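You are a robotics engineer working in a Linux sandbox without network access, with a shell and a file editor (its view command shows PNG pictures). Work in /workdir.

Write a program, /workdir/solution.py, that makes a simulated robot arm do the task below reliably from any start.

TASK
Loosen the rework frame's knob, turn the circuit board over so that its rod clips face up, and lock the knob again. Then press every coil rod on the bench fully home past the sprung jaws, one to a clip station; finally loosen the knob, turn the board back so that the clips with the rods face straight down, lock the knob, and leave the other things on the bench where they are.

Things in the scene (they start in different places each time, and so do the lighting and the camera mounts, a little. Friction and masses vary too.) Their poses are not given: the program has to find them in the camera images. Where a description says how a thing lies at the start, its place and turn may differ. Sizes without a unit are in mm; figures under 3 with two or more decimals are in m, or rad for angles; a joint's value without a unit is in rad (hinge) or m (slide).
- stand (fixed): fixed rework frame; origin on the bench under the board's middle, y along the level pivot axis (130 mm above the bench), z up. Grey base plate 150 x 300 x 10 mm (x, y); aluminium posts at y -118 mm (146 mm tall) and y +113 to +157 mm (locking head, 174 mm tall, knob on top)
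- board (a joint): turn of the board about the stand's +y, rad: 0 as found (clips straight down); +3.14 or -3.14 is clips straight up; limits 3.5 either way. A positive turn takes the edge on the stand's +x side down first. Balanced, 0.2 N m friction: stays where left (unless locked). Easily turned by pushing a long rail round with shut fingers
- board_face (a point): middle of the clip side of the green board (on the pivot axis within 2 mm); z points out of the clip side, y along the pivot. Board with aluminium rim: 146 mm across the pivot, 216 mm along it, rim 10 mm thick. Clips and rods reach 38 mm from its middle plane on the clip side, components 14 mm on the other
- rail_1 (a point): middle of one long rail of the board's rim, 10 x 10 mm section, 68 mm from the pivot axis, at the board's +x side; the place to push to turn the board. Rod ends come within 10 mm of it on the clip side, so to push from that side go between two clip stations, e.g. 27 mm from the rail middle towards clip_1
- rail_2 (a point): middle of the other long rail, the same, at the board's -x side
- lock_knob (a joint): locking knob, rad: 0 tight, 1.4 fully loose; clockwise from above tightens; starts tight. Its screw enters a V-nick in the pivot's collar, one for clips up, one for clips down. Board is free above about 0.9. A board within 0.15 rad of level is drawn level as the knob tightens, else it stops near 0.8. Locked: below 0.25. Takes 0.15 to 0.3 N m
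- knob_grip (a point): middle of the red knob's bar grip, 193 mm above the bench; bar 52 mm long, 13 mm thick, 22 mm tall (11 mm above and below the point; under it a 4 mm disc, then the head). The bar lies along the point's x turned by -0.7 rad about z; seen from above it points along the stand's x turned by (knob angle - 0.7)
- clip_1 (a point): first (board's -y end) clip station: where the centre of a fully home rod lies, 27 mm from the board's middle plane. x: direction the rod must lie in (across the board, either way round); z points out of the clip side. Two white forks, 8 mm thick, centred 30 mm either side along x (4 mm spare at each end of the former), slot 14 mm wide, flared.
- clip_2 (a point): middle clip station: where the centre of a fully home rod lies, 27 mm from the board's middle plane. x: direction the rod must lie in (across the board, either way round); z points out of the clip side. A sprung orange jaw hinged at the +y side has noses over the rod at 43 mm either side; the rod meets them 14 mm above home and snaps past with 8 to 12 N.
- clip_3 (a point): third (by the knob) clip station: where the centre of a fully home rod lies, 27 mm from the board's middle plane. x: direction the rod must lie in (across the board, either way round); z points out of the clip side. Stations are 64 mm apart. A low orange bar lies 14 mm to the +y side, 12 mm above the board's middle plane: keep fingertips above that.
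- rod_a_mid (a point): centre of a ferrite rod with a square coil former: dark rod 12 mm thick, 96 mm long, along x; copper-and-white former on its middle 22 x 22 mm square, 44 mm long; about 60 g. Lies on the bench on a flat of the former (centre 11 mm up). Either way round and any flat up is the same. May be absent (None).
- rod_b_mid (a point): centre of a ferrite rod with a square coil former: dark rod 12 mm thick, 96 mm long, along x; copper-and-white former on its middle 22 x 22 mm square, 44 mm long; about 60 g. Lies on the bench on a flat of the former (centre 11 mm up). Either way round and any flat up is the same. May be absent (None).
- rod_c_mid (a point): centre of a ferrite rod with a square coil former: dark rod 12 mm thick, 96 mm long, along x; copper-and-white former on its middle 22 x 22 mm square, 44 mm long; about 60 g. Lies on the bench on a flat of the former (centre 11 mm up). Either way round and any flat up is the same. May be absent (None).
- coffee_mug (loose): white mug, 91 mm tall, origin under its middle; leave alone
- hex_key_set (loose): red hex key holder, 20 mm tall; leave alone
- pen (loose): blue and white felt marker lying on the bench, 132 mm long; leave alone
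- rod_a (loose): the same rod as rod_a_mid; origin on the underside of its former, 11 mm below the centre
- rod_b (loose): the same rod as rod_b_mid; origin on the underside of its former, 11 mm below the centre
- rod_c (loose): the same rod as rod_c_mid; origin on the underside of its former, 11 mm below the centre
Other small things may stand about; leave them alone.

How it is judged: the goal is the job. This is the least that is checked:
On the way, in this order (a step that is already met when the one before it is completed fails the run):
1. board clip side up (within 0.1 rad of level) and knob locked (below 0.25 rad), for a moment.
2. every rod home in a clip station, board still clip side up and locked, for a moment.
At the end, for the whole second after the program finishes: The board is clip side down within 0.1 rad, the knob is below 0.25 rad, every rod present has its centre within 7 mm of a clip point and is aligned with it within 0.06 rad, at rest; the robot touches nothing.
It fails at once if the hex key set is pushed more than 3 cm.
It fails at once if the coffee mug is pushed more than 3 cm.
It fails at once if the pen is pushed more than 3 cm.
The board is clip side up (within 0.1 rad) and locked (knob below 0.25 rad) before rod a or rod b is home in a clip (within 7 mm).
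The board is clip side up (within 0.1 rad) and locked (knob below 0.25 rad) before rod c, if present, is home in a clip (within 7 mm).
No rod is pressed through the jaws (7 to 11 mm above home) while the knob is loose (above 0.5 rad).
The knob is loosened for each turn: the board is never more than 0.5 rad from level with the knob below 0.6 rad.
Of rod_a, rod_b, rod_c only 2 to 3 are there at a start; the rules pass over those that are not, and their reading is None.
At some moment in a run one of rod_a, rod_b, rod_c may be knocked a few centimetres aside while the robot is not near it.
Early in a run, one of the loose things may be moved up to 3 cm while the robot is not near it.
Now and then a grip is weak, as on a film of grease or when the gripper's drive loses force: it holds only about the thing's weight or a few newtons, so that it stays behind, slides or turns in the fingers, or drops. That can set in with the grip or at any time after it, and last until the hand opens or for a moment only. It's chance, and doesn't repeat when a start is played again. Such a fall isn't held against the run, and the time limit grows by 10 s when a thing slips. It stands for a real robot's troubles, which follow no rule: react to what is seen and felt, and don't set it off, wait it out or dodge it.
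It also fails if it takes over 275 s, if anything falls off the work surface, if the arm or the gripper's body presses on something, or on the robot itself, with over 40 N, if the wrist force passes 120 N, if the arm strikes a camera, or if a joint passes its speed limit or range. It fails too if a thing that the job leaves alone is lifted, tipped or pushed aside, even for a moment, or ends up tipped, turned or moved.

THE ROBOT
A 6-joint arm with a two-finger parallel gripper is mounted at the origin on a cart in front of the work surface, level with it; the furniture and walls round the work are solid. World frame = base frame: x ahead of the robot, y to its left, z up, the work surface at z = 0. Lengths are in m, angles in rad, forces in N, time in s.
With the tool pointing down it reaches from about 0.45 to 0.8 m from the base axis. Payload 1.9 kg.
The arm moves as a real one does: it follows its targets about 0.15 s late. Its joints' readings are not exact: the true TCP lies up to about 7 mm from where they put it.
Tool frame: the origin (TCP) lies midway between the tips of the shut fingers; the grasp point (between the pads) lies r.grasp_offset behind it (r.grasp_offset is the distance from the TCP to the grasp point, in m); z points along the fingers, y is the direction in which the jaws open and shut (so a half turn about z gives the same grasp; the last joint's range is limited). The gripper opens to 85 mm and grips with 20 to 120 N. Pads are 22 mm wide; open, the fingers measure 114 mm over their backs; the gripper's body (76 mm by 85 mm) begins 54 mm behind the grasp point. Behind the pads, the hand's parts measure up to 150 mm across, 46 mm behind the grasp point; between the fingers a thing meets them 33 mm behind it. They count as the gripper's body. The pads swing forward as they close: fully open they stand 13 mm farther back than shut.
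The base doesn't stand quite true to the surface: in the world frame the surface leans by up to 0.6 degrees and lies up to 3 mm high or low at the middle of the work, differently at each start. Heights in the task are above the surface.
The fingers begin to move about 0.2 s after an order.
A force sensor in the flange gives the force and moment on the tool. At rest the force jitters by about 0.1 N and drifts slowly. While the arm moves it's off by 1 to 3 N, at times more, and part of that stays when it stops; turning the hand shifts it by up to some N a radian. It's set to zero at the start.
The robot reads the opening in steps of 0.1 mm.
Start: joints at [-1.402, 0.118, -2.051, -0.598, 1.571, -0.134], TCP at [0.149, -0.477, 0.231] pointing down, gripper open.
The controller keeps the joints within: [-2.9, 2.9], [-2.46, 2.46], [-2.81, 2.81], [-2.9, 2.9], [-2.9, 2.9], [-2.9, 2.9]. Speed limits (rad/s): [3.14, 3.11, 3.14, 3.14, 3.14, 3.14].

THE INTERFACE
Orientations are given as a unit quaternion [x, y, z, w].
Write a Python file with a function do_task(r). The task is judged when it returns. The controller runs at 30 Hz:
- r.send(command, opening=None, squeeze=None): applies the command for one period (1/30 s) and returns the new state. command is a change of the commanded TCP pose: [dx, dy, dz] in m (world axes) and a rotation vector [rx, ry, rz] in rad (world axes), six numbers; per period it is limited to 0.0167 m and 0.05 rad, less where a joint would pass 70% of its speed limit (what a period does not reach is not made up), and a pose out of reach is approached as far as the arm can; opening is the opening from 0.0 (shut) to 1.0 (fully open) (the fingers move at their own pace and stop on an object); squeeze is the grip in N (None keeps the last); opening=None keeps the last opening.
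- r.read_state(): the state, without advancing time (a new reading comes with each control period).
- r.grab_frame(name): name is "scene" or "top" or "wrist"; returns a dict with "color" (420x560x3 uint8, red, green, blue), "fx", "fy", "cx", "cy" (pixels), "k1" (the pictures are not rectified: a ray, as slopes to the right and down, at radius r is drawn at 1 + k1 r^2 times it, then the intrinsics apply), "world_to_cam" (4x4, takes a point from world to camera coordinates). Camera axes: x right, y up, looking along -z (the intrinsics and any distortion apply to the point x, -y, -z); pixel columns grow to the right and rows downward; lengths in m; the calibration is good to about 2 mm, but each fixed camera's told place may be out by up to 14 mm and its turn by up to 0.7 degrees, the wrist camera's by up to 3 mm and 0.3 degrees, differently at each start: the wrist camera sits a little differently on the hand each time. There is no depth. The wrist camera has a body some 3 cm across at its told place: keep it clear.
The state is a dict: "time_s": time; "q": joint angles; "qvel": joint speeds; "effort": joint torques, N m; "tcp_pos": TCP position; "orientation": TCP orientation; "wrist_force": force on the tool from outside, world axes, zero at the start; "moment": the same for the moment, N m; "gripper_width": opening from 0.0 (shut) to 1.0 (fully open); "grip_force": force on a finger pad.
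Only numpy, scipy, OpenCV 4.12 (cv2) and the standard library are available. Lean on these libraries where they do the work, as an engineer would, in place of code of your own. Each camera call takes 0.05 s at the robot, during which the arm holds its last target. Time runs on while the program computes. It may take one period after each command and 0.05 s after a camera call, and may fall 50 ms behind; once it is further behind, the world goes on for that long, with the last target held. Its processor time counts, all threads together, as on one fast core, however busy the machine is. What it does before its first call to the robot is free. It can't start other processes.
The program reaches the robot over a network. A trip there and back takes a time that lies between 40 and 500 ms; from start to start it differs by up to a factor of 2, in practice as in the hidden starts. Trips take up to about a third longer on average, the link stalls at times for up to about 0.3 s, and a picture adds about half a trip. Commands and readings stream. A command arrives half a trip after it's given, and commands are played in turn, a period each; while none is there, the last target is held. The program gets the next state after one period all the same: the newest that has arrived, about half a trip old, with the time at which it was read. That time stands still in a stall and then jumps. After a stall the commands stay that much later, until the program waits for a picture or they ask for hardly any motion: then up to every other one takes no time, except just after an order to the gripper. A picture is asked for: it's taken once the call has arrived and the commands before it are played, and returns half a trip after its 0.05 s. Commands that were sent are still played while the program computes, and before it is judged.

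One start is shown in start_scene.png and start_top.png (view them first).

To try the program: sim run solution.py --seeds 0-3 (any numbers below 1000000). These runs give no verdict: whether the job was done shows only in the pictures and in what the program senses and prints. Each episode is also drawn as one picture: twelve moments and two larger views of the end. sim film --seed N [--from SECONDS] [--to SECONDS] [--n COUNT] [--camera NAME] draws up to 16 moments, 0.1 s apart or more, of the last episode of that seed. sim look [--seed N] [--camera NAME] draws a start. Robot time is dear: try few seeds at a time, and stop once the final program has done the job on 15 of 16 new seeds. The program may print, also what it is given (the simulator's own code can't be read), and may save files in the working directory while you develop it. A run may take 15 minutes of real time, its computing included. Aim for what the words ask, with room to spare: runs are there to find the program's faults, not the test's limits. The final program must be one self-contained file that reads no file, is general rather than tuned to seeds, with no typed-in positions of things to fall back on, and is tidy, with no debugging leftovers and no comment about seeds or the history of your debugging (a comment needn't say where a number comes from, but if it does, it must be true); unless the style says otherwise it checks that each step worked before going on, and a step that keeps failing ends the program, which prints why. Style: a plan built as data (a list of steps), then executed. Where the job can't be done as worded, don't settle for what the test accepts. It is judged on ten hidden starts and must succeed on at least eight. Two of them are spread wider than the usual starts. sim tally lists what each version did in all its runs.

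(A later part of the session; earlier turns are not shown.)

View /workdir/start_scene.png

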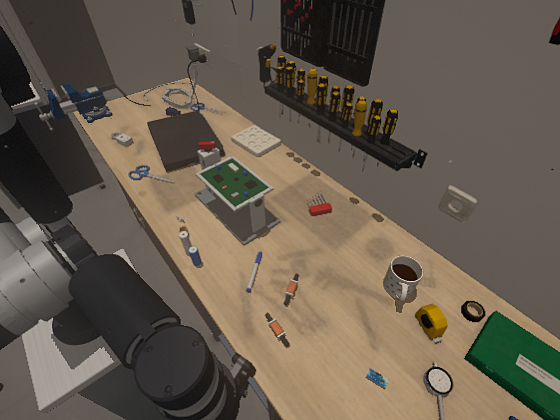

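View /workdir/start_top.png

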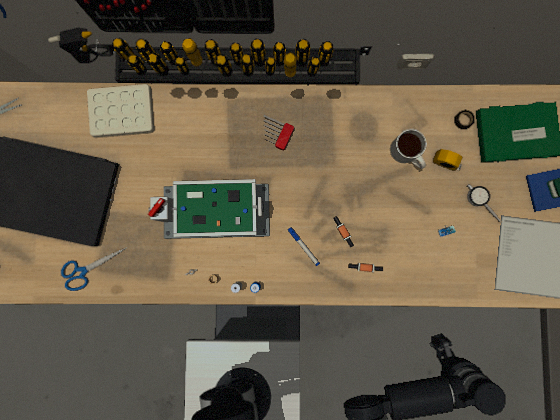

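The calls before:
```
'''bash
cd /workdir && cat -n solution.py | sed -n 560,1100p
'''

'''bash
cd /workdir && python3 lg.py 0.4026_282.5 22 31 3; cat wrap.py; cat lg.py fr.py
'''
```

```text
   560	TIPPED = 0.95  # how far the first push turns the board
   561	
   562	
   563	def push_pose(stand, side, tip, lean):
   564	    """Hand pose for a fingertip at (towards `side`, up) from the pivot, leaning that way."""
   565	    position = to_world(stand, [side * tip[0], PUSH_Y, tip[1]])
   566	    return make_pose(position, stand[3], side * lean)
   567	
   568	
   569	def tipping_pose(stand, side, turned, lean):
   570	    """The fingertip's inner edge on top of the sinking rail."""
   571	    out, up = np.array([np.cos(turned), -np.sin(turned)]), np.array([np.sin(turned), np.cos(turned)])
   572	    edge = 0.065 * out + RIM_HALF * up
   573	
   574	    def with_lean(lean):
   575	        return push_pose(stand, side, edge + PAD_HALF * np.array([np.cos(lean), -np.sin(lean)]), lean)
   576	
   577	    return with_lean(side * off_the_rack(with_lean(lean))[4])
   578	
   579	
   580	def sweeping_pose(stand, side, turned):
   581	    """The finger behind the raised rail: its flank pushes the rail up to the top, and its tip
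   582	    takes it down from there. The flank slides upwards, so friction helps and cannot jam."""
   583	    out, face = np.array([-np.cos(turned), np.sin(turned)]), -np.array([np.sin(turned), np.cos(turned)])
   584	    overlap = np.interp(turned, [0.6, 1.3, np.pi / 2, np.pi], [0.020, 0.011, 0.010, 0.004])
   585	    along = out if turned > np.pi / 2 else np.array([0.0, 1.0])
   586	    edge = RIM_REACH * out + RIM_HALF * face - overlap * along
   587	
   588	    def with_lean(lean):
   589	        return push_pose(stand, side, edge - PAD_HALF * np.array([np.cos(lean), -np.sin(lean)]), lean)
   590	
   591	    return with_lean(side * off_the_rack(with_lean(0.0))[4])
   592	
   593	
   594	def eased(start, end, rate):
   595	    """Angles from `start` to `end`, one a period, with soft ends."""
   596	    return start + (end - start) * np.cumsum(soft_shares(abs(end - start) / rate, 0.3))
   597	
   598	
   599	# ---------------------------------------------------------------- choosing a grasp
   600	
   601	# Ways to put the fingers on a rod, best first: the place along the rod, the opening, and how
   602	# far the tips go below its axis. A rod held by a stub has to be laid down and gripped again.
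   603	Hold = namedtuple("Hold", "along opening depth")
   604	HOLDS = (Hold(0.0, 0.038, 0.0055), Hold(0.0, 0.029, 0.0055),
   605	         Hold(0.037, 0.021, 0.006), Hold(-0.037, 0.021, 0.006),
   606	         Hold(0.050, 0.021, 0.006), Hold(-0.050, 0.021, 0.006),
   607	         Hold(0.0, 0.030, -0.004))
   608	LOOKING_OPENING = 0.06
   609	GOOD_GRIP = (0.010, 0.003, 0.009, 0.15, 0.3, 0.1)  # how far off a rod may sit in the fingers
   610	
   611	
   612	def hand_points():
   613	    """Points on the outside of the half-open hand, its camera and the wrist."""
   614	    sections = [(0.0, 0.011, 0.028), (0.02, 0.011, 0.034), (0.038, 0.019, 0.042),
   615	                (0.052, 0.020, 0.052), (0.075, 0.038, 0.063), (0.096, 0.038, 0.069),
   616	                (0.12, 0.038, 0.055), (0.15, 0.042, 0.042), (0.19, 0.045, 0.045)]
   617	    points = []
   618	    for z, half_x, half_y in sections:
   619	        link = min(half_x, 0.020)
   620	        points += [(sx * link, sy * half_y, z) for sx, sy in product((-1, 0, 1), (-1, 1))]
   621	        points += [(sx * half_x, sy * min(half_y, 0.030), z) for sx, sy in product((-1, 1), (-1, 0, 1))]
   622	    return np.vstack([points, CAMERA_IN_HAND + 0.018 * np.array(list(product((-1, 1), repeat=3)))])
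   623	
   624	
   625	STAND_BOXES = np.array([  # centre and half size: board with clips, post, locking head with knob
   626	    [[0, 0, 0.016], [0.073, 0.108, 0.022]],
   627	    [[0, -0.118, -0.057], [0.025, 0.010, 0.073]],
   628	    [[0, 0.135, -0.028], [0.028, 0.026, 0.102]]])
   629	
   630	
   631	def hand_room(hand, stand, mug):
   632	    """Least distance to the stand, the mug and the rack as the hand comes in to a pose.
   633	    The board does not count for a hand that reaches for something lying on it."""
   634	    points = to_world(hand, np.vstack([hand_points() + [0, 0, back] for back in (0, 0.03, 0.06)]))
   635	    boxes = STAND_BOXES[1:] if hand[2] > stand[2] - 0.01 else STAND_BOXES
   636	    beyond = abs(to_local(stand, points)[:, None] - boxes[:, 0]) - boxes[:, 1]
   637	    from_mug = np.linalg.norm(points[:, None, :2] - mug[:, :2], axis=2) - mug[:, 2]
   638	    return min(beyond.max(2).min(), CAMERA_MAX_X + 0.03 - points[:, 0].max(),
   639	               np.maximum(from_mug, points[:, 2:] - MUG_HEIGHT).min(initial=1.0))
   640	
   641	
   642	def facing_along(rod, yaw):
   643	    """The same rod, described from the end that brings its direction nearest to `yaw`."""
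   644	    return make_pose(rod[:3], yaw + wrap(rod[3] - yaw, np.pi), rod[4] * np.sign(np.cos(rod[3] - yaw)))
   645	
   646	
   647	def grasp_pose(rod, hold, angles):
   648	    """Hand pose for a hold; a leaning hand stays higher, for the sake of its lowest corner."""
   649	    pose = make_pose(to_world(rod, [hold.along, 0, 0]), *angles)
   650	    return backed_off(pose, -hold.depth + 0.008 * abs(angles[1]) + 0.016 * abs(angles[2]))
   651	
   652	
   653	def choose_angles(rod, stand, mug, yaw_now):
   654	    """Hand angles for gripping a rod, leaning only if something is in the way."""
   655	    options = []
   656	    for flip, pitch, roll in product((-1, 0, 1), (0, -0.25, 0.25, -0.45, 0.45), (0, -0.15, 0.15, -0.3, 0.3)):
   657	        angles = (wrap(rod[3], np.pi) + flip * np.pi, pitch, roll)
   658	        pose = grasp_pose(rod, HOLDS[0], angles)
   659	        wrist, forearm = arm_posture(pose)
   660	        room = hand_room(pose, stand, mug)
   661	        if abs(wrist) < WRIST_RANGE and room > -0.012:
   662	            cramped = max(0.0, 0.012 - room) + max(0.0, FOREARM_MIN_REACH - forearm)
   663	            turning = abs(angles[0] - yaw_now) + abs(angles[0] - stand[3])
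   664	            options.append((50 * cramped + abs(pitch) + abs(roll) + 0.01 * turning, angles))
   665	    if not options:
   666	        raise StepFailed("there is no room for the hand at the rod")
   667	    return min(options)[1]
   668	
   669	
   670	def choose_hold(picture, rod, holds):
   671	    """The first of some holds whose fingers come down beside the rod on bare bench."""
   672	    step, half = 0.001, 0.08
   673	    rgb, points = picture.plan_view(rod[:3], (half, half), step)
   674	    own = np.zeros(rgb.shape[:2], np.uint8)
   675	    for length, thickness in ((FORMER_HALF_LENGTH, FORMER_HALF), (ROD_HALF, ROD_RADIUS)):
   676	        size = np.array([length, thickness, thickness]) + 0.0015
   677	        rays = to_world(rod, size * list(product((-1, 1), repeat=3))) - picture.eye
   678	        flat = picture.eye + rays * (rod[2] - picture.eye[2]) / rays[:, 2:]
   679	        cells = np.round((flat - points[0, 0])[:, 1::-1] / step).astype(np.int32)
   680	        cv2.fillConvexPoly(own, cv2.convexHull(cells), 1)
   681	    colour = tint(cv2.GaussianBlur(rgb, (0, 0), 0.8))
   682	    to_tall = distance_to((colour > 0.28) & (own == 0), step)  # other rods, the red key holder
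   683	    to_any = np.minimum(to_tall, distance_to((colour < -0.16) & (own == 0), step))
   684	
   685	    def room(distances, hold, thickness):
   686	        footprint = np.array([(hold.along + x, side * (hold.opening / 2 + y), 0) for side in (-1, 1)
   687	                              for x in np.linspace(-PAD_HALF, PAD_HALF, 12)
   688	                              for y in np.linspace(0, thickness, 6)])
   689	        cells = np.round((to_world(rod, footprint) - points[0, 0])[:, :2] / step).astype(int)
   690	        return distances[tuple(cells.T)].min()
   691	
   692	    def spare(hold):
   693	        low_things = room(to_any, hold, 0.0075) if hold.depth > 0 else 1.0
   694	        return min(0.0025, low_things, room(to_tall, hold, 0.014))
   695	
   696	    best = max(holds, key=spare)
   697	    return best if spare(best) > 0 else holds[-1]
   698	
   699	
   700	def free_spot(top, near, stand):
   701	    """A bare place on the bench, in easy reach and close to `near`, to lay a rod down."""
   702	    step = 0.004
   703	    rgb, points = top.plan_view(BENCH_CENTRE + [0, 0, FORMER_HALF], BENCH_HALF, step)
   704	    colour = tint(cv2.GaussianBlur(rgb, (0, 0), 0.7))
   705	    room = distance_to((colour < -0.2) | (colour > 0.35), step)
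   706	    xy = points[..., :2]
   707	    handy = ((abs(np.linalg.norm(xy, axis=-1) - 0.58) < 0.13) & (abs(xy[..., 0] - 0.5) < 0.15)
   708	             & (to_local(stand, points.reshape(-1, 3))[:, 1].reshape(room.shape) < -0.25))
   709	    score = np.where(handy, np.minimum(room, 0.1) - 0.05 * np.linalg.norm(xy - near[:2], axis=-1), -1)
   710	    return points[np.unravel_index(score.argmax(), score.shape)]
   711	
   712	
   713	# ---------------------------------------------------------------- the job
   714	
   715	class Job:
   716	    """The actions of the plan, and what they have learnt about the scene."""
   717	
   718	    def __init__(self, robot):
   719	        self.robot = robot
   720	        self.arm = Arm(robot)
   721	        self.stand = None  # pose of the board when level
   722	        self.top_error = np.zeros(3)  # what to add to places from the top camera
   723	        self.top = None
   724	        self.mug = np.zeros((0, 3))
   725	        self.rod_count = 0
   726	        self.filled = []  # stations with a rod home
   727	        self.look_alikes = []  # places where the top camera saw a rod and the wrist camera none
   728	        self.rod_astray = False  # a rod has been gripped but is not home yet
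   729	        self.last_seen = None  # where that rod was laid down or lost on the bench
   730	        self.knob_angle, self.knob_jammed = TIGHT, False
   731	        self.board_lies = None  # (tilt, upper side), or None after touching it
   732	
   733	    # -- survey
   734	
   735	    def over_board(self, back=0.0, turn=0.0):
   736	        return make_pose(to_world(self.stand, [-back, 0, 0.125]), self.stand[3] + turn)
   737	
   738	    def fit_board(self, picture, off_by=0.004, reaches=(10, 5, 3)):
   739	        """Pose of the level board, which lies about `off_by` from where it is thought to."""
   740	        fit = fit_outline(picture, self.stand, board_outline,
   741	                          [off_by, off_by, off_by, 4 * off_by, 0.05, 0.02], reaches)
   742	        if fit.support < 0.3:
   743	            raise StepFailed("the wrist camera does not show the board clearly")
   744	        return fit.pose
   745	
   746	    def look_from_top(self):
   747	        self.top = Picture(self.robot.grab_frame("top"))
   748	        self.top.eye += self.top_error
   749	        mug = find_mug(self.top)
   750	        if len(mug):
   751	            self.mug = mug
   752	
   753	    def survey(self):
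   754	        """Find everything, and learn where the wrist camera really sits by looking at the
   755	        board twice, with the hand turned on the spot in between."""
   756	        arm = self.arm
   757	        if self.stand is None:
   758	            self.look_from_top()
   759	            self.rod_count = len(rods_on_bench(self.top, self.mug))
   760	        seen_from_top = self.stand = find_stand(self.top)
   761	        rows, places = [], []
   762	        for view in [self.over_board(turn=turn) for turn in (-np.pi / 2, 0.0)]:
   763	            arm.travel(view)
   764	            picture = arm.look()
   765	            board = self.fit_board(picture, 0.025, (30, 12, 5, 3))
   766	            hand_axes = rotation(arm.pose).as_matrix()[:, :2]
   767	            rows.append(np.c_[np.eye(2), -hand_axes[:2]])
   768	            places.append(board[:2])
   769	            self.stand = make_pose(board[:3], board[3])
   770	        solution = np.linalg.solve(np.vstack(rows), np.concatenate(places))
   771	        if np.linalg.norm(solution[2:]) > 0.008:
   772	            raise StepFailed("the two views of the board disagree")
   773	        self.stand[:2] = solution[:2]
   774	        arm.camera_shift = picture.axes.T @ hand_axes @ solution[2:]
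   775	        self.top_error[:2] = (self.stand - seen_from_top)[:2]
   776	        self.mug[:, :2] += self.top_error[:2]
   777	        self.board_lies = board[4], upper_side(picture, board)
   778	
   779	    # -- knob
   780	
   781	    def over_knob(self):
   782	        return make_pose(to_world(self.stand, KNOB_CENTRE + [0, 0, 0.036]),
   783	                         self.stand[3] + KNOB_SKEW + self.knob_angle)
   784	
   785	    def see_knob(self):
   786	        """Read the knob's angle from a hand that hovers over it; returns its middle."""
   787	        picture = self.arm.look()
   788	        centre = to_world(self.stand, KNOB_CENTRE)
   789	        rgb, points = picture.plan_view(centre + [0, 0, 0.004], (0.045, 0.045), 0.001)
   790	        patches = blobs(is_red(rgb), points, 300)
   791	        if not patches:
   792	            raise StepFailed("the knob is not in view")
   793	        middle, _, _, direction = bounding_bar(max(patches, key=len))
   794	        fit = fit_outline(picture, make_pose([*middle, centre[2]], direction), knob_outline,
   795	                          [0.01, 0.01, 0, 0.3, 0, 0], (10, 5, 3))
   796	        if fit.support < 0.4:
   797	            raise StepFailed("the knob is not seen clearly")
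   798	        self.knob_angle = wrap(fit.pose[3] - self.stand[3], np.pi) - KNOB_SKEW
   799	        return fit.pose[:3]
   800	
   801	    def turn_knob(self, goal):
   802	        arm = self.arm
   803	        arm.order_fingers(0.045)
   804	        arm.travel(self.over_knob(), height=0.23)
   805	        grip = make_pose(self.see_knob() + [0, 0, -0.005], self.over_knob()[3])
   806	        arm.wait_for_fingers()
   807	        arm.move(backed_off(grip, 0.03))
   808	        if not arm.move(grip, speed=0.06, stop=arm.pushed(15)):
   809	            arm.move(backed_off(grip, 0.04))
   810	            raise StepFailed("the fingers met something on the way to the knob")
   811	        free_force, free_moment = arm.force, arm.state["moment"][2]
   812	        arm.set_fingers(0.0, squeeze=20)  # lightly, until the hand has centred itself
   813	        arm.follow(arm.yielding([grip] * 8, free_force))
   814	        arm.order_fingers(0.0, squeeze=40)
   815	        centred = arm.pose
   816	        turn = (centred + [0, 0, 0, angle, 0, 0] for angle in eased(0.0, goal - self.knob_angle, 1.1))
   817	        self.knob_jammed = not arm.follow(arm.yielding(turn, free_force),
   818	                                          lambda: abs(arm.state["moment"][2] - free_moment) > 0.65)
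   819	        arm.settle()
   820	        arm.set_fingers(min(FULL_OPENING, arm.width + 0.033))
   821	        arm.move(backed_off(arm.pose, 0.04))
   822	        self.see_knob()
   823	        if abs(self.knob_angle - goal) > 0.12:
   824	            raise StepFailed(f"the knob stands at {self.knob_angle:.2f} rad")
   825	        self.knob_jammed = False
   826	
   827	    def loosen(self):
   828	        self.turn_knob(LOOSE)
   829	
   830	    def lock(self, wanted):
   831	        """Tighten the knob; its screw only goes in when the board is level."""
   832	        if self.knob_jammed:
   833	            self.loosen()
   834	            self.board_lies = None
   835	            self.turn_board(wanted)
   836	        self.turn_knob(TIGHT)
   837	
   838	    # -- board
   839	
   840	    def see_board(self):
   841	        """Read the board's tilt and upper side from above; returns the picture and its pose."""
   842	        self.arm.travel(self.over_board(back=0.05))
   843	        picture = self.arm.look()
   844	        board = measure_board(picture, self.stand)
   845	        self.board_lies = board[4], upper_side(picture, board)
   846	        return picture, board
   847	
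   848	    def push(self, approach, start, arc):
   849	        """Bring the shut fingers to `start`, follow an arc with them and draw them back."""
   850	        arm = self.arm
   851	        self.board_lies = None
   852	        arm.travel(approach, height=0.225)
   853	        arm.wait_for_fingers()
   854	        stop = arm.pushed(25)
   855	        done = arm.move(start, speed=0.07, stop=stop) and arm.follow(arc, stop)
   856	        arm.settle()
   857	        arm.move(backed_off(arm.pose, 0.04))
   858	        if not done:
   859	            raise StepFailed("the board does not give way")
   860	
   861	    def turn_board(self, wanted):
   862	        """Tip one rail down, then take the other over the top and down to level.
   863	
   864	        With rods on top the hand must lean outwards to tip the board, so the direction is
   865	        chosen to have that happen on the side with more room."""
   866	        side = (1 if self.stand[0] > 0.55 else -1) * (1 if wanted == CLIPS_UP else -1)
   867	        if self.board_lies is None:
   868	            self.see_board()
   869	        tilt, upper = self.board_lies
   870	        if abs(tilt) > 1.2:
   871	            turned = (side * tilt) % np.pi
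   872	        else:
   873	            turned = side * tilt + (np.pi if upper == wanted else 0.0)
   874	        self.arm.order_fingers(0.0, squeeze=40)
   875	        if turned < TIPPED - 0.1:
   876	            most_lean = 0.0 if wanted == CLIPS_UP else 0.4
   877	            arc = [tipping_pose(self.stand, side, angle, np.clip(angle, 0, most_lean))
   878	                   for angle in eased(turned - 0.06, TIPPED, 0.8)]
   879	            self.push(backed_off(arc[0], 0.012), arc[0], arc)
   880	            turned = TIPPED
   881	        if turned > np.pi:
   882	            side, turned = -side, 2 * np.pi - turned
   883	        arc = [sweeping_pose(self.stand, side, angle) for angle in eased(turned - 0.3, np.pi, 1.0)]
   884	        self.push(backed_off(arc[0], 0.025), arc[0], arc)
   885	        self.see_board()
   886	        tilt, upper = self.board_lies
   887	        if upper != wanted or abs(tilt) > 0.1:
   888	            raise StepFailed(f"the board lies {upper}, {tilt:.2f} rad from level")
   889	
   890	    # -- finding and picking up a rod
   891	
   892	    def stray_rods_at_frame(self):
   893	        """Loose rods on the board or round it, from the wrist camera."""
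   894	        picture, board = self.see_board()
   895	        homes = [home_pose(board, station) for station in self.filled]
   896	        heights = board[2] + np.array([0.015, 0.045])
   897	        on_board = [rod for rod in rods_near(picture, board, (0.09, 0.12), heights, homes, 0.5)
   898	                    if 0.005 < rod[2] - board[2] < 0.065]
   899	        return on_board or [rod for rod in rods_near(picture, board, (0.25, 0.3), [FORMER_HALF])
   900	                            if rod[2] < 0.05]
   901	
   902	    def rods_from_top(self):
   903	        self.look_from_top()
   904	        return [rod for rod in rods_on_bench(self.top, self.mug)
   905	                if all(np.linalg.norm(rod[:2] - place) > 0.02 for place in self.look_alikes)]
   906	
   907	    def next_rod(self):
   908	        """Rough pose of a loose rod, the one nearest the frame; None if there is none."""
   909	        if self.last_seen is not None:
   910	            return self.last_seen
   911	        rods = (self.stray_rods_at_frame() if self.rod_astray else []) or self.rods_from_top()
   912	        if not rods and len(self.filled) < max(self.rod_count - len(self.look_alikes), 2):
   913	            self.arm.travel(self.over_knob() + [0, 0.05, 0.03, 0, 0, 0])
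   914	            self.arm.settle()
   915	            rods = self.rods_from_top() or self.stray_rods_at_frame()
   916	            if not rods:
   917	                raise StepFailed("a rod is missing")
   918	        return min(rods, key=lambda rod: np.linalg.norm(rod[:2] - self.stand[:2]), default=None)
   919	
   920	    def find_from_above(self, rod):
   921	        """A rod's pose on the bench from the wrist camera, at a safe height."""
   922	        yaw = choose_angles(rod, self.stand, self.mug, self.arm.pose[3])[0]
   923	        for offset in ([0, 0, 0], [-0.04, 0.04, 0]):
   924	            self.arm.travel(off_the_rack(shifted(make_pose([*rod[:2], TRAVEL_Z], yaw), offset)))
   925	            near = [found for found in rods_near(self.arm.look(), rod, (0.11, 0.11), [rod[2]])
   926	                    if found[2] < 0.05]
   927	            if near:
   928	                return min(near, key=lambda found: np.linalg.norm(found[:2] - rod[:2]))
   929	        if not self.rod_astray:
   930	            self.look_alikes.append(rod[:2])
   931	        raise StepFailed("there is no rod where one was expected")
   932	
   933	    def pick_up(self, rod):
   934	        """Measure a rod from close by and grip it. Returns its pose in the hand, and whether
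   935	        that grip will do to press it home."""
   936	        arm = self.arm
   937	        self.last_seen = None
   938	        on_board = rod[2] > self.stand[2]
   939	        arm.order_fingers(LOOKING_OPENING)
   940	        if not on_board:
   941	            rod = self.find_from_above(rod)
   942	        angles = choose_angles(rod, self.stand, self.mug, arm.pose[3])
   943	        arm.travel(backed_off(grasp_pose(rod, HOLDS[0], angles), 0.06))
   944	        picture = arm.look()
   945	        rod, support = measure_rod(picture, rod)
   946	        if support < 0.45:
   947	            raise StepFailed("the rod is not seen clearly")
   948	        rod = facing_along(rod, angles[0])
   949	        angles = (rod[3], *angles[1:])
   950	        holds = [hold for hold in HOLDS if hold.along == 0
   951	                 or hand_room(grasp_pose(rod, hold, angles), self.stand, self.mug) > 0.005]
   952	        hold = HOLDS[1] if on_board else choose_hold(picture, rod, holds)
   953	        grasp = grasp_pose(rod, hold, angles)
   954	        arm.order_fingers(hold.opening)
   955	        arm.move(backed_off(grasp, 0.026))
   956	        arm.wait_for_fingers()
   957	        if not arm.move(grasp, speed=0.035 if hold == HOLDS[0] else 0.015, stop=arm.pushed(6)):
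   958	            arm.move(backed_off(arm.pose, 0.002))
   959	        arm.settle()
   960	        self.rod_astray = True
   961	        arm.set_fingers(0.0, squeeze=60)
   962	        held = compose(inverse(arm.measured(arm.pose[3])), rod) * [1, 0, 1, 0, 1, 0]
   963	        arm.move(backed_off(arm.pose, 0.04), speed=0.15)
   964	        self.check_grip()
   965	        return held, hold.along == 0 and abs(held[4]) < 0.28 and abs(angles[2]) < 0.2
   966	
   967	    def grip_lost(self):
   968	        return self.arm.width < 0.007
   969	
   970	    def check_grip(self):
   971	        """If the rod has gone, rise clear, note where it should be lying and fail."""
   972	        arm = self.arm
   973	        if self.grip_lost():
   974	            if np.linalg.norm(arm.pose[:2] - self.stand[:2]) > 0.22:
   975	                self.last_seen = make_pose([*arm.pose[:2], FORMER_HALF], arm.pose[3])
   976	            arm.move(shifted(arm.pose, [0, 0, max(0.0, TRAVEL_Z - arm.pose[2])]))
   977	            raise StepFailed("the rod is not in the fingers")
   978	
   979	    def lay_down(self, held):
   980	        """Put the rod in the hand on a bare part of the bench."""
   981	        arm = self.arm
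   982	        spot = free_spot(self.top, arm.pose, self.stand)
   983	        rod = make_pose(spot + [0, 0, self.stand[2] - PIVOT_HEIGHT], wrap(arm.pose[3], np.pi))
   984	        hand = compose(rod, inverse(held))
   985	        arm.travel(shifted(hand, [0, 0, 0.05]))
   986	        self.check_grip()
   987	        arm.settle()
   988	        touched = arm.pushed(5)
   989	        if arm.move(shifted(hand, [0, 0, 0.02]), speed=0.04, stop=touched):
   990	            arm.move(shifted(hand, [0, 0, -0.003]), speed=0.018, stop=touched)
   991	        arm.set_fingers(HOLDS[0].opening)
   992	        arm.move(backed_off(arm.pose, 0.04), speed=0.15)
   993	        self.last_seen = rod
   994	
   995	    # -- pressing a rod home
   996	
   997	    def press(self, hand):
   998	        """Push down to a little past the pose `hand`, or until the rod bottoms. Returns how
   999	        far short of that pose the hand stopped, and whether it met firm resistance."""
  1000	        arm = self.arm
  1001	        arm.move(shifted(hand, [0, 0, 0.024]))
  1002	        arm.settle()
  1003	        rest = arm.force
  1004	
  1005	        def bottomed():
  1006	            limit = 12 if arm.state["tcp_pos"][2] < hand[2] + 0.002 else 26
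  1007	            return np.linalg.norm(arm.force - rest) > limit
  1008	
  1009	        firm = not arm.move(shifted(hand, [0, 0, -0.007]), speed=0.014, stop=bottomed)
  1010	        if not firm:
  1011	            arm.settle()
  1012	            firm = arm.force[2] - rest[2] > 6
  1013	        return arm.state["tcp_pos"][2] - hand[2], firm
  1014	
  1015	    def press_held_rod(self, station, held):
  1016	        """Line the rod in the hand up with a station, press it in and let go. Returns
  1017	        whether it was felt to bottom at the right depth."""
  1018	        arm = self.arm
  1019	        hover = off_the_rack(shifted(compose(home_pose(self.stand, station), inverse(held)), [0, 0, 0.05]))
  1020	        arm.travel(hover, height=0.225, stop=self.grip_lost)
  1021	        for _ in range(2):
  1022	            self.check_grip()
  1023	            picture = arm.look()
  1024	            board = self.fit_board(picture)
  1025	            seen = measure_held_rod(picture, arm.pose, held)
  1026	            self.check_grip()
  1027	            held = held if seen is None else seen
  1028	            if seen is None or np.any(abs(held - [0, 0, 0.003, 0, 0, 0]) > GOOD_GRIP):
  1029	                break
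  1030	            home = home_pose(board, station)
  1031	            aim = make_pose(to_world(home, [-PRESS_GIVE, 0, 0]), home[3])
  1032	            short, firm = self.press(compose(aim, inverse(held)))
  1033	            if short < 0.005 or self.grip_lost():
  1034	                arm.set_fingers(0.030)
  1035	                arm.move(backed_off(arm.pose, 0.02), speed=0.15)
  1036	                return firm and abs(short) < 0.005
  1037	            arm.move(hover)
  1038	        self.lay_down(held)
  1039	        raise StepFailed("the rod shifted in the fingers or would not go in, and was laid down")
  1040	
  1041	    def seat(self, station, felt_home=False):
  1042	        """Whether a rod is home at a station. Unless touch and sight already agree that it is,
  1043	        a rod that lies along the station is pushed in with shut fingers, and the depth tells."""
  1044	        arm = self.arm
  1045	        arm.order_fingers(0.05)
  1046	        arm.move(shifted(home_pose(self.stand, station), [0, 0, 0.045]))
  1047	        picture = arm.look()
  1048	        home = home_pose(self.fit_board(picture), station)
  1049	        offset = offset_from_home(picture, home)
  1050	        if felt_home and np.all(abs(offset) < [0.0055, 0.003, 0.004]):
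  1051	            return True
  1052	        if not felt_home and np.any(abs(offset[:2]) > 0.009):
  1053	            return False
  1054	        arm.set_fingers(0.0, squeeze=60)
  1055	        short, firm = self.press(make_pose(to_world(home, [0, 0, FORMER_HALF]), home[3]))
  1056	        arm.move(backed_off(arm.pose, 0.035), speed=0.15)
  1057	        return firm and abs(short) < 0.005
  1058	
  1059	    def fit_rod(self):
  1060	        """Put one loose rod, if there is one left, into a free station."""
  1061	        order = (2, 1, 0) if self.rod_count > 2 else (1, 0, 2)
  1062	        free = [station for station in order if station not in self.filled]
  1063	        rod = self.next_rod() if free else None
  1064	        if rod is None:
  1065	            return
  1066	        station = next((station for station in free if lies_along(rod, self.stand, station)), None)
  1067	        if station is None or not self.seat(station):
  1068	            station = free[0]
  1069	            held, fit_to_press = self.pick_up(rod)
  1070	            if not fit_to_press:
  1071	                self.lay_down(held)
  1072	                held = self.pick_up(self.last_seen)[0]
  1073	            if not self.seat(station, self.press_held_rod(station, held)):
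  1074	                raise StepFailed("the rod is not home in its clip")
  1075	        self.filled.append(station)
  1076	        self.rod_astray = False
  1077	
  1078	
  1079	Step = namedtuple("Step", "name action arguments tries")
  1080	
  1081	PLAN = [
  1082	    Step("survey the bench", Job.survey, (), 2),
  1083	    Step("loosen the knob", Job.loosen, (), 4),
  1084	    Step("turn the board clips up", Job.turn_board, (CLIPS_UP,), 4),
  1085	    Step("lock the knob", Job.lock, (CLIPS_UP,), 4),
  1086	    Step("fit the first rod", Job.fit_rod, (), 5),
  1087	    Step("fit the second rod", Job.fit_rod, (), 5),
  1088	    Step("fit the third rod, if there is one", Job.fit_rod, (), 5),
  1089	    Step("loosen the knob again", Job.loosen, (), 4),
  1090	    Step("turn the board clips down", Job.turn_board, (CLIPS_DOWN,), 4),
  1091	    Step("lock the knob again", Job.lock, (CLIPS_DOWN,), 4),
  1092	]
  1093	
  1094	
  1095	def run_step(job, step):
  1096	    for attempt in range(1, step.tries + 1):
  1097	        try:
  1098	            step.action(job, *step.arguments)
  1099	        except StepFailed as reason:
  1100	            print(f"{job.arm.time:5.1f} s  {step.name}: try {attempt} failed: {reason}")
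```

```text
22.01 [616.5  32.4 181.4] [-0.035  0.001 -0.   ] F [-2.7 -2.  -0. ] M [-0.02  0.04  0.04] w 0.0 g 0 [  0.   0. 205.]
22.11 [615.9  32.4 190.3] [-0.035  0.005  0.   ] F [-3.4 -2.9 -1.9] M [-0.03  0.03  0.04] w 0.0 g 0 [  0.   0. 128.]
22.21 [616.2  32.4 206.1] [-0.035  0.004 -0.   ] F [-3.8 -2.2  0.2] M [-0.02  0.03  0.04] w 0.0 g 0 [-80.  23.  70.]
22.31 [616.6  32.4 222.5] [-0.035 -0.001 -0.   ] F [-2.9 -2.  -0.5] M [-0.05  0.01  0.04] w 0.0 g 0 [-159.   46.   38.]
22.40 [613.2  33.5 233. ] [-0.035 -0.004 -0.   ] F [-1.  -2.2  1.1] M [-0.04 -0.02  0.03] w 0.0 g 0 [-239.   68.   57.]
22.50 [602.9  36.7 240.4] [-0.035 -0.007 -0.   ] F [-1.4 -2.3  0.8] M [-0.05 -0.03  0.04] w 0.0 g 0 [-265.   76.   63.]
22.61 [580.7  42.9 244.7] [-0.036 -0.001 -0.   ] F [-2.1 -2.9 -0.5] M [-0.05 -0.    0.05] w 0.0 g 0 [-186.   53.   44.]
22.69 [559.7  48.9 249.5] [-0.035  0.001 -0.   ] F [-3.  -2.8  0.1] M [-0.03  0.04  0.05] w 0.0 g 0 [-106.   30.   25.]
22.81 [534.8  56.3 257.2] [-0.035 -0.004 -0.   ] F [-4.  -3.3  0.1] M [-0.01  0.08  0.04] w 0.0 g 0 [-27.   8.   6.]
22.91 [520.9  60.5 261.6] [-0.034 -0.007  0.   ] F [-4.7 -2.9  0.4] M [-0.02  0.1   0.05] w 0.0 g 0 [0. 0. 0.]
23.01 [513.8  62.5 262.8] [-0.034 -0.006  0.   ] F [-3.1 -2.5 -0. ] M [-0.03  0.08  0.05] w 0.0 g 0 [0. 0. 0.]
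23.10 [511.7  62.9 261.9] [-0.035 -0.004 -0.   ] F [-2.5 -2.7  0.4] M [-0.03  0.06  0.05] w 0.0 g 0 [0. 0. 0.]
23.20 [510.9  62.9 260.8] [-0.035 -0.001 -0.   ] F [-2.4 -2.3 -0. ] M [-0.03  0.04  0.05] w 0.0 g 0 [0. 0. 0.]
23.47 [510.2  62.9 260.7] [-0.035 -0.001 -0.   ] F [-2.3 -2.3  0.1] M [-0.04  0.04  0.05] w 0.0 g 0 [0. 0. 0.]
23.57 [510.1  62.9 260.8] [-0.035 -0.001 -0.   ] F [-2.6 -2.3  0.2] M [-0.03  0.04  0.05] w 0.0 g 0 [ 23.  57. -11.]
23.67 [510.   63.3 260.8] [-0.034 -0.001 -0.   ] F [-2.4 -3.2  0.8] M [-0.06  0.04  0.05] w 0.0 g 0 [ 58. 143. -28.]
23.77 [509.8  67.7 259.8] [-0.014  0.001 -0.   ] F [-3.8 -4.3  0. ] M [-0.09  0.09  0.05] w 4.7 g 0 [ 93. 229. -45.]
23.87 [513.8  79.3 256.9] [ 0.042  0.004 -0.   ] F [-4.3 -4.5  1.2] M [-0.1   0.08  0.05] w 19.4 g 0 [116. 286. -56.]
23.96 [521.4  97.  253.6] [0.126 0.004 0.   ] F [-2.6 -3.4  0.7] M [-0.09  0.06  0.04] w 33.1 g 0 [116. 286. -56.]
24.05 [531.  120.2 249. ] [0.234 0.005 0.001] F [-3.6 -2.6  1.1] M [-0.07  0.06  0.04] w 44.6 g 0 [ 81. 200. -40.]
24.16 [542.9 149.5 242.8] [0.369 0.006 0.001] F [-3.2 -4.4  0.4] M [-0.03  0.04  0.04] w 44.9 g 0 [ 46. 114. -23.]
24.27 [552.5 173.9 237.5] [0.479 0.006 0.002] F [-1.6 -4.5  1.6] M [-0.02  0.02  0.04] w 44.9 g 0 [12. 29. -6.]
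24.36 [557.9 187.6 234.8] [0.541 0.005 0.002] F [-3.1 -2.6 -0.2] M [-0.01  0.01  0.04] w 44.9 g 0 [0. 0. 0.]
24.46 [560.9 194.6 233.6] [0.572 0.004 0.001] F [-3.2 -3.2  0.3] M [-0.01  0.02  0.02] w 44.9 g 0 [0. 0. 0.]
24.57 [562.2 196.  234. ] [0.581 0.003 0.001] F [-2.6 -4.3  0.2] M [-0.06  0.04  0.02] w 44.9 g 0 [0. 0. 0.]
24.67 [562.8 196.1 234.5] [0.583 0.002 0.001] F [-2.8 -4.2  0.5] M [-0.06  0.03  0.03] w 44.9 g 0 [0. 0. 0.]
24.93 [563.6 196.3 234.5] [0.584 0.001 0.   ] F [-2.8 -3.5  0.5] M [-0.05  0.04  0.01] w 44.9 g 0 [-23. -12. -42.]
25.02 [564.  196.4 234.6] [ 0.585 -0.001 -0.   ] F [-2.7 -3.8  0.2] M [-0.06  0.05  0.02] w 44.9 g 0 [-35. -19. -63.]
25.12 [564.3 196.5 234. ] [ 0.586 -0.007 -0.003] F [-2.  -3.3  1.7] M [-0.03  0.01  0.02] w 44.9 g 0 [  0.   0. -20.]
25.23 [559.9 195.5 226.9] [ 0.588 -0.002 -0.001] F [-1.8 -4.5  0.3] M [-0.07  0.05  0.03] w 44.9 g 0 [  0.   0. -60.]
25.32 [557.7 195.  222.8] [ 0.588 -0.001 -0.001] F [-2.9 -4.2  0.4] M [-0.06  0.06  0.03] w 44.9 g 0 [  0.   0. -60.]
25.42 [557.9 195.  219.1] [ 0.588 -0.003 -0.001] F [-2.7 -4.1  0.4] M [-0.07  0.04  0.03] w 44.9 g 0 [  0.   0. -60.]
25.52 [557.6 194.9 212.2] [ 0.588 -0.002 -0.001] F [-1.7 -4.3  1. ] M [-0.05  0.05  0.03] w 44.9 g 0 [  0.   0. -60.]
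25.62 [557.5 194.4 205.7] [ 0.588 -0.001 -0.   ] F [-2.5 -3.8  1.3] M [-0.07  0.05  0.04] w 44.9 g 0 [  0.   0. -40.]
25.72 [557.6 193.9 200.1] [ 0.587 -0.001 -0.   ] F [-2.9 -4.1  0.8] M [-0.07  0.04  0.02] w 44.9 g 0 [0. 0. 0.]
25.82 [557.4 193.5 194.7] [0.586 0.001 0.   ] F [-2.6 -3.5  0. ] M [-0.06  0.05  0.02] w 44.9 g 0 [0. 0. 0.]
25.92 [557.5 193.3 193.2] [0.586 0.001 0.   ] F [-2.8 -3.8  0.3] M [-0.06  0.05  0.01] w 44.9 g 0 [0. 0. 0.]
26.02 [557.8 193.3 193.5] [ 0.586 -0.001 -0.   ] F [-2.7 -3.9  0.4] M [-0.06  0.05  0.02] w 31.7 g 0 [0. 0. 0.]
26.12 [557.9 193.3 193.5] [ 0.586 -0.001 -0.001] F [-2.8 -4.1  0.2] M [-0.06  0.06  0.02] w 16.9 g 0 [0. 0. 0.]
26.22 [557.8 193.7 193.6] [ 0.586 -0.002  0.001] F [-14.4  -5.1  12.6] M [-0.26  2.27 -0.  ] w 12.3 g 26 [0. 0. 0.]
26.32 [557.8 193.7 193.6] [ 0.586 -0.002  0.001] F [-13.9  -5.5  11.5] M [-0.44  2.16 -0.01] w 12.3 g 26 [0. 0. 0.]
26.43 [557.8 193.7 193.6] [ 0.586 -0.002  0.001] F [-13.8  -5.5  11.8] M [-0.46  2.15 -0.02] w 12.3 g 26 [-1. -0.  1.]
26.52 [557.8 193.7 193.6] [ 0.586 -0.002  0.001] F [-13.8  -5.3  11.6] M [-0.46  2.15 -0.01] w 12.3 g 26 [-1. -0.  1.]
26.61 [557.8 193.7 193.6] [ 0.586 -0.002  0.001] F [-14.   -5.6  11.7] M [-0.47  2.15 -0.02] w 12.3 g 26 [-1. -0.  1.]
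26.73 [557.8 193.7 193.6] [ 0.586 -0.002  0.001] F [-15.7  -6.2  16.1] M [-0.6   2.57 -0.01] w 11.9 g 46 [-1. -0.  1.]
26.82 [557.8 193.7 193.7] [ 0.586 -0.002  0.001] F [-15.8  -6.   15. ] M [-0.58  2.5  -0.02] w 11.9 g 46 [-1. -0.  1.]
26.93 [557.8 193.7 193.7] [ 0.571 -0.002  0.001] F [-16.9  -5.1  15.8] M [-0.41  2.79  0.2 ] w 11.9 g 46 [-1. -0.  1.]
27.02 [557.7 193.9 193.6] [ 0.529 -0.002  0.002] F [-19.6  -1.7  19.3] M [0.2  3.4  0.24] w 11.9 g 47 [-1.  0.  1.]
27.12 [557.6 194.2 193.6] [ 0.452 -0.002  0.004] F [-26.3  -0.6  23.7] M [0.45 4.47 0.27] w 11.9 g 47 [-2.  0.  2.]
27.23 [557.3 194.7 193.6] [ 0.346 -0.002  0.006] F [-23.5   5.1  20.4] M [1.32 4.04 0.27] w 11.9 g 47 [-2.  1.  2.]
27.32 [557.1 195.2 193.6] [ 0.25  -0.001  0.008] F [-21.7   8.5  18.7] M [2.09 3.68 0.3 ] w 11.9 g 47 [-2.  1.  1.]
27.41 [557.  195.7 193.7] [ 0.152 -0.     0.01 ] F [-18.2  11.4  14.4] M [2.79 2.98 0.29] w 11.9 g 46 [-1.  1.  1.]
27.52 [556.8 196.3 193.7] [0.028 0.001 0.011] F [-11.1  17.2  10.4] M [3.6  1.47 0.27] w 11.9 g 46 [-1.  2.  1.]
27.61 [556.7 196.8 193.7] [-0.061  0.002  0.012] F [-2.2 20.   6.5] M [4.26 0.02 0.27] w 11.9 g 45 [-0.  2.  1.]
27.67 [556.7 197.1 193.8] [-0.124  0.003  0.012] F [ 2.1 21.7  1.6] M [ 4.66 -0.89  0.27] w 11.9 g 45 [0. 2. 0.]
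27.82 [556.7 197.9 193.9] [-0.278  0.005  0.013] F [ 17.5  28.6 -10.4] M [ 5.8  -3.84  0.26] w 11.9 g 43 [0. 2. 0.]
27.93 [556.7 198.1 193.9] [-0.326  0.005  0.013] F [ 22.   30.1 -13. ] M [ 6.15 -4.75  0.26] w 11.9 g 43 [ 2.  3. -1.]
28.02 [556.7 198.4 194. ] [-0.399  0.006  0.014] F [ 26.   33.3 -17.1] M [ 6.54 -5.7   0.27] w 11.9 g 43 [ 2.  3. -1.]
28.12 [556.7 198.8 194.1] [-0.494  0.007  0.014] F [ 32.9  36.7 -20.7] M [ 6.96 -6.88  0.27] w 11.9 g 43 [ 3.  3. -2.]
28.23 [556.7 199.2 194.2] [-0.584  0.008  0.014] F [ 41.   39.3 -25. ] M [ 7.38 -8.23  0.29] w 11.9 g 44 [0. 0. 0.]
28.32 [556.9 199.5 194.2] [-0.645  0.009  0.013] F [ 40.1  38.8 -24.5] M [ 7.32 -7.99  0.28] w 11.9 g 44 [0. 0. 0.]
28.43 [557.1 199.7 194.2] [-0.682  0.009  0.013] F [ 35.8  35.8 -21.2] M [ 6.94 -7.17  0.27] w 11.9 g 44 [0. 0. 0.]
28.52 [557.1 199.7 194.2] [-0.693  0.009  0.013] F [ 35.5  35.7 -21.1] M [ 6.93 -7.13  0.28] w 11.9 g 44 [0. 0. 0.]
28.62 [557.2 199.8 194.2] [-0.696  0.009  0.013] F [ 35.7  35.9 -21.3] M [ 6.93 -7.12  0.28] w 11.9 g 44 [0. 0. 0.]
28.72 [557.2 199.8 194.2] [-0.697  0.009  0.013] F [ 35.5  36.1 -21.3] M [ 6.94 -7.11  0.28] w 11.9 g 44 [0. 0. 0.]
28.81 [557.2 199.8 194.2] [-0.697  0.009  0.013] F [ 35.6  36.  -21.3] M [ 6.94 -7.11  0.28] w 11.9 g 44 [0. 0. 0.]
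28.93 [557.2 199.8 194.2] [-0.697  0.009  0.013] F [ 35.8  36.2 -20.9] M [ 6.94 -7.11  0.27] w 11.9 g 44 [0. 0. 0.]
29.02 [557.3 197.7 194. ] [-0.699  0.005  0.008] F [-1.2 -1.3  2.1] M [-0.01  0.01  0.04] w 20.2 g 0 [0. 0. 0.]
29.12 [557.7 195.7 193.8] [-0.7   -0.001  0.003] F [-1.3 -0.4  0.9] M [0.   0.02 0.02] w 35.0 g 0 [0. 0. 0.]
29.23 [557.2 195.5 193.3] [-0.702  0.     0.001] F [-1.3 -0.2  0.2] M [0.01 0.03 0.02] w 44.8 g 0 [ 0.  0. 29.]
29.32 [556.9 195.4 193. ] [-0.702  0.001 -0.   ] F [-1.3 -0.4  0.5] M [0.01 0.02 0.03] w 44.9 g 0 [  0.   0. 114.]
29.42 [555.5 195.1 193. ] [-0.703  0.004 -0.004] F [-1.9 -0.6 -0.5] M [0.01 0.02 0.03] w 44.9 g 0 [  0.   0. 171.]
29.52 [554.9 194.9 201. ] [-0.703  0.006 -0.006] F [-1.4 -0.7 -1.3] M [-0.01  0.01  0.03] w 44.9 g 0 [ 0.  0. 86.]
29.62 [555.9 195.2 216.1] [-0.703  0.003 -0.003] F [-1.6 -0.9  0.5] M [-0.01  0.02  0.03] w 44.9 g 0 [0. 0. 0.]
29.71 [556.7 195.3 227. ] [-0.703  0.001  0.001] F [-2.3 -0.3  0.5] M [-0.    0.02  0.04] w 44.9 g 0 [0. 0. 0.]
29.82 [557.  195.2 233.1] [-0.703 -0.001  0.001] F [-1.5 -1.   0.6] M [0.   0.03 0.04] w 44.9 g 0 [0. 0. 0.]
29.92 [556.6 195.  233.1] [-0.704  0.001 -0.001] F [-1.6 -0.8  0.4] M [-0.01  0.02  0.03] w 44.9 g 0 [0. 0. 0.]
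30.02 [556.5 195.  233.1] [-0.704  0.001 -0.002] F [-1.7 -0.7  0.5] M [-0.    0.03  0.04] w 44.9 g 0 [0. 0. 0.]
30.48 [557.  195.  234.3] [-0.704 -0.001 -0.   ] F [-1.7 -0.7  0.7] M [0.   0.03 0.03] w 44.9 g 0 [ -6. -29.   0.]
30.58 [557.  195.  234.3] [-0.704 -0.001 -0.   ] F [-1.5 -0.5  0.6] M [0.01 0.03 0.04] w 44.9 g 0 [ -23. -115.    0.]
30.68 [557.5 193.  235.7] [-0.716 -0.002  0.002] F [-1.4  0.6  0.9] M [0.06 0.01 0.03] w 45.4 g 0 [ -40. -201.    1.]
30.77 [555.6 185.  235.4] [-0.755 -0.    -0.001] F [-0.4 -0.2  0.2] M [0.04 0.02 0.03] w 58.0 g 0 [ -56. -288.    1.]
30.88 [551.9 167.8 234.9] [-0.834  0.    -0.002] F [-2.4  0.9 -0.2] M [0.06 0.01 0.04] w 60.1 g 0 [ -56. -288.    1.]
30.98 [547.3 143.9 235.1] [-0.946  0.    -0.002] F [-0.6  1.2 -1.3] M [0.04 0.   0.01] w 60.1 g 0 [ -56. -288.    1.]


# ---- development recorder
import pickle as _pk, traceback as _tb, os as _os, time as _tm
np.set_printoptions(precision=4, suppress=True, linewidth=170)
_do = do_task
_T=[0]
class _Rec:
    def __init__(s, r): s.r=r; s.grasp_offset=r.grasp_offset; s.log=[]; s.fr=[]; s.wf=0
    def read_state(s): return s.r.read_state()
    def send(s, c, opening=None, squeeze=None):
        st=s.r.send(c, opening=opening, squeeze=squeeze); s.log.append((np.array(c),opening,st)); _T[0]=st['time_s']; return st
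    def grab_frame(s, n):
        t=_tm.time(); f=s.r.grab_frame(n); s.wf+=_tm.time()-t; s.fr.append((n,f,s.r.read_state())); return f
def _tr(owner,name,fmt=lambda r,a:r):
    g=getattr(owner,name) if owner else globals()[name]
    def w(*a,**k):
        r=g(*a,**k); print('      %.1f %s'%(_T[0],name),fmt(r,a)); return r
    if owner: setattr(owner,name,w)
    else: globals()[name]=w
_tr(Job,'see_knob',lambda r,a:round(a[0].knob_angle,3))
_tr(Job,'see_board',lambda r,a:(round(float(a[0].board_lies[0]),3),a[0].board_lies[1],a[0].stand[:4],a[0].arm.camera_shift))
_tr(Job,'pick_up',lambda r,a:(r,a[1],round(a[0].arm.width,4)))
_tr(Job,'press',lambda r,a:(round(float(r[0]),4),r[1],(to_local(a[0].stand,a[1][:3])),a[1][4]))
_tr(Job,'lay_down'); _tr(None,'choose_hold'); _tr(None,'measure_held_rod'); _tr(None,'offset_from_home'); _tr(None,'rods_on_bench',lambda r,a:[x[:2] for x in r])
def do_task(r):
    rec=_Rec(r); t=_tm.time()
    try: _do(rec)
    except Exception: print(_tb.format_exc())
    key='%.4f'%np.linalg.inv(rec.fr[0][1]['world_to_cam'])[0,3]+'_%.1f'%rec.fr[0][1]['cx']
    F=np.array([np.linalg.norm(s['wrist_force']) for _,_,s in rec.log]);T=np.array([s['time_s'] for _,_,s in rec.log])
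    print('force peaks',[(int(a),int(F[(T>=a)&(T<a+2)].max())) for a in range(0,int(T[-1]),2) if F[(T>=a)&(T<a+2)].max(initial=0)>24])
    print('KEY',key,'wall %.0f frames %d in %.0f'%(_tm.time()-t,len(rec.fr),rec.wf))
    _pk.dump((rec.fr,rec.log),open('/workdir/d/%s.pkl'%key,'wb'))
import sys
from viz import *
fr,log=pickle.load(open(f'd/{sys.argv[1]}.pkl','rb'))
a,b,k=float(sys.argv[2]),float(sys.argv[3]),int(sys.argv[4])
c=np.zeros(3)+fr[0][2]['tcp_pos']
for i,(cmd,op,s) in enumerate(log):
    c=c+cmd[:3]
    if a<=s['time_s']<=b and i%k==0:
        e=(Rotation.from_quat(s['orientation'])*FINGERS_DOWN.inv()).as_euler('ZYX')
        print('%.2f'%s['time_s'],np.round(s['tcp_pos']*1000,1),np.round(e,3),'F',np.round(s['wrist_force'],1),'M',np.round(s['moment'],2),'w %.1f g %.0f'%(s['gripper_width']*85,s['grip_force']),np.round(cmd[:3]*3e4))
import sys
from viz import *
fr,log=pickle.load(open(f'd/{sys.argv[1]}.pkl','rb'))
a,b=float(sys.argv[2]),float(sys.argv[3])
ims=[]
for i,(n,f,s) in enumerate(fr):
    if a<=s['time_s']<=b:
        im=f['color'][...,::-1].copy();cv2.putText(im,'%d %.1f'%(i,s['time_s']),(5,20),0,.7,(0,255,255),2);ims.append(im)
cv2.imwrite('m.png',grid(ims,3))
```

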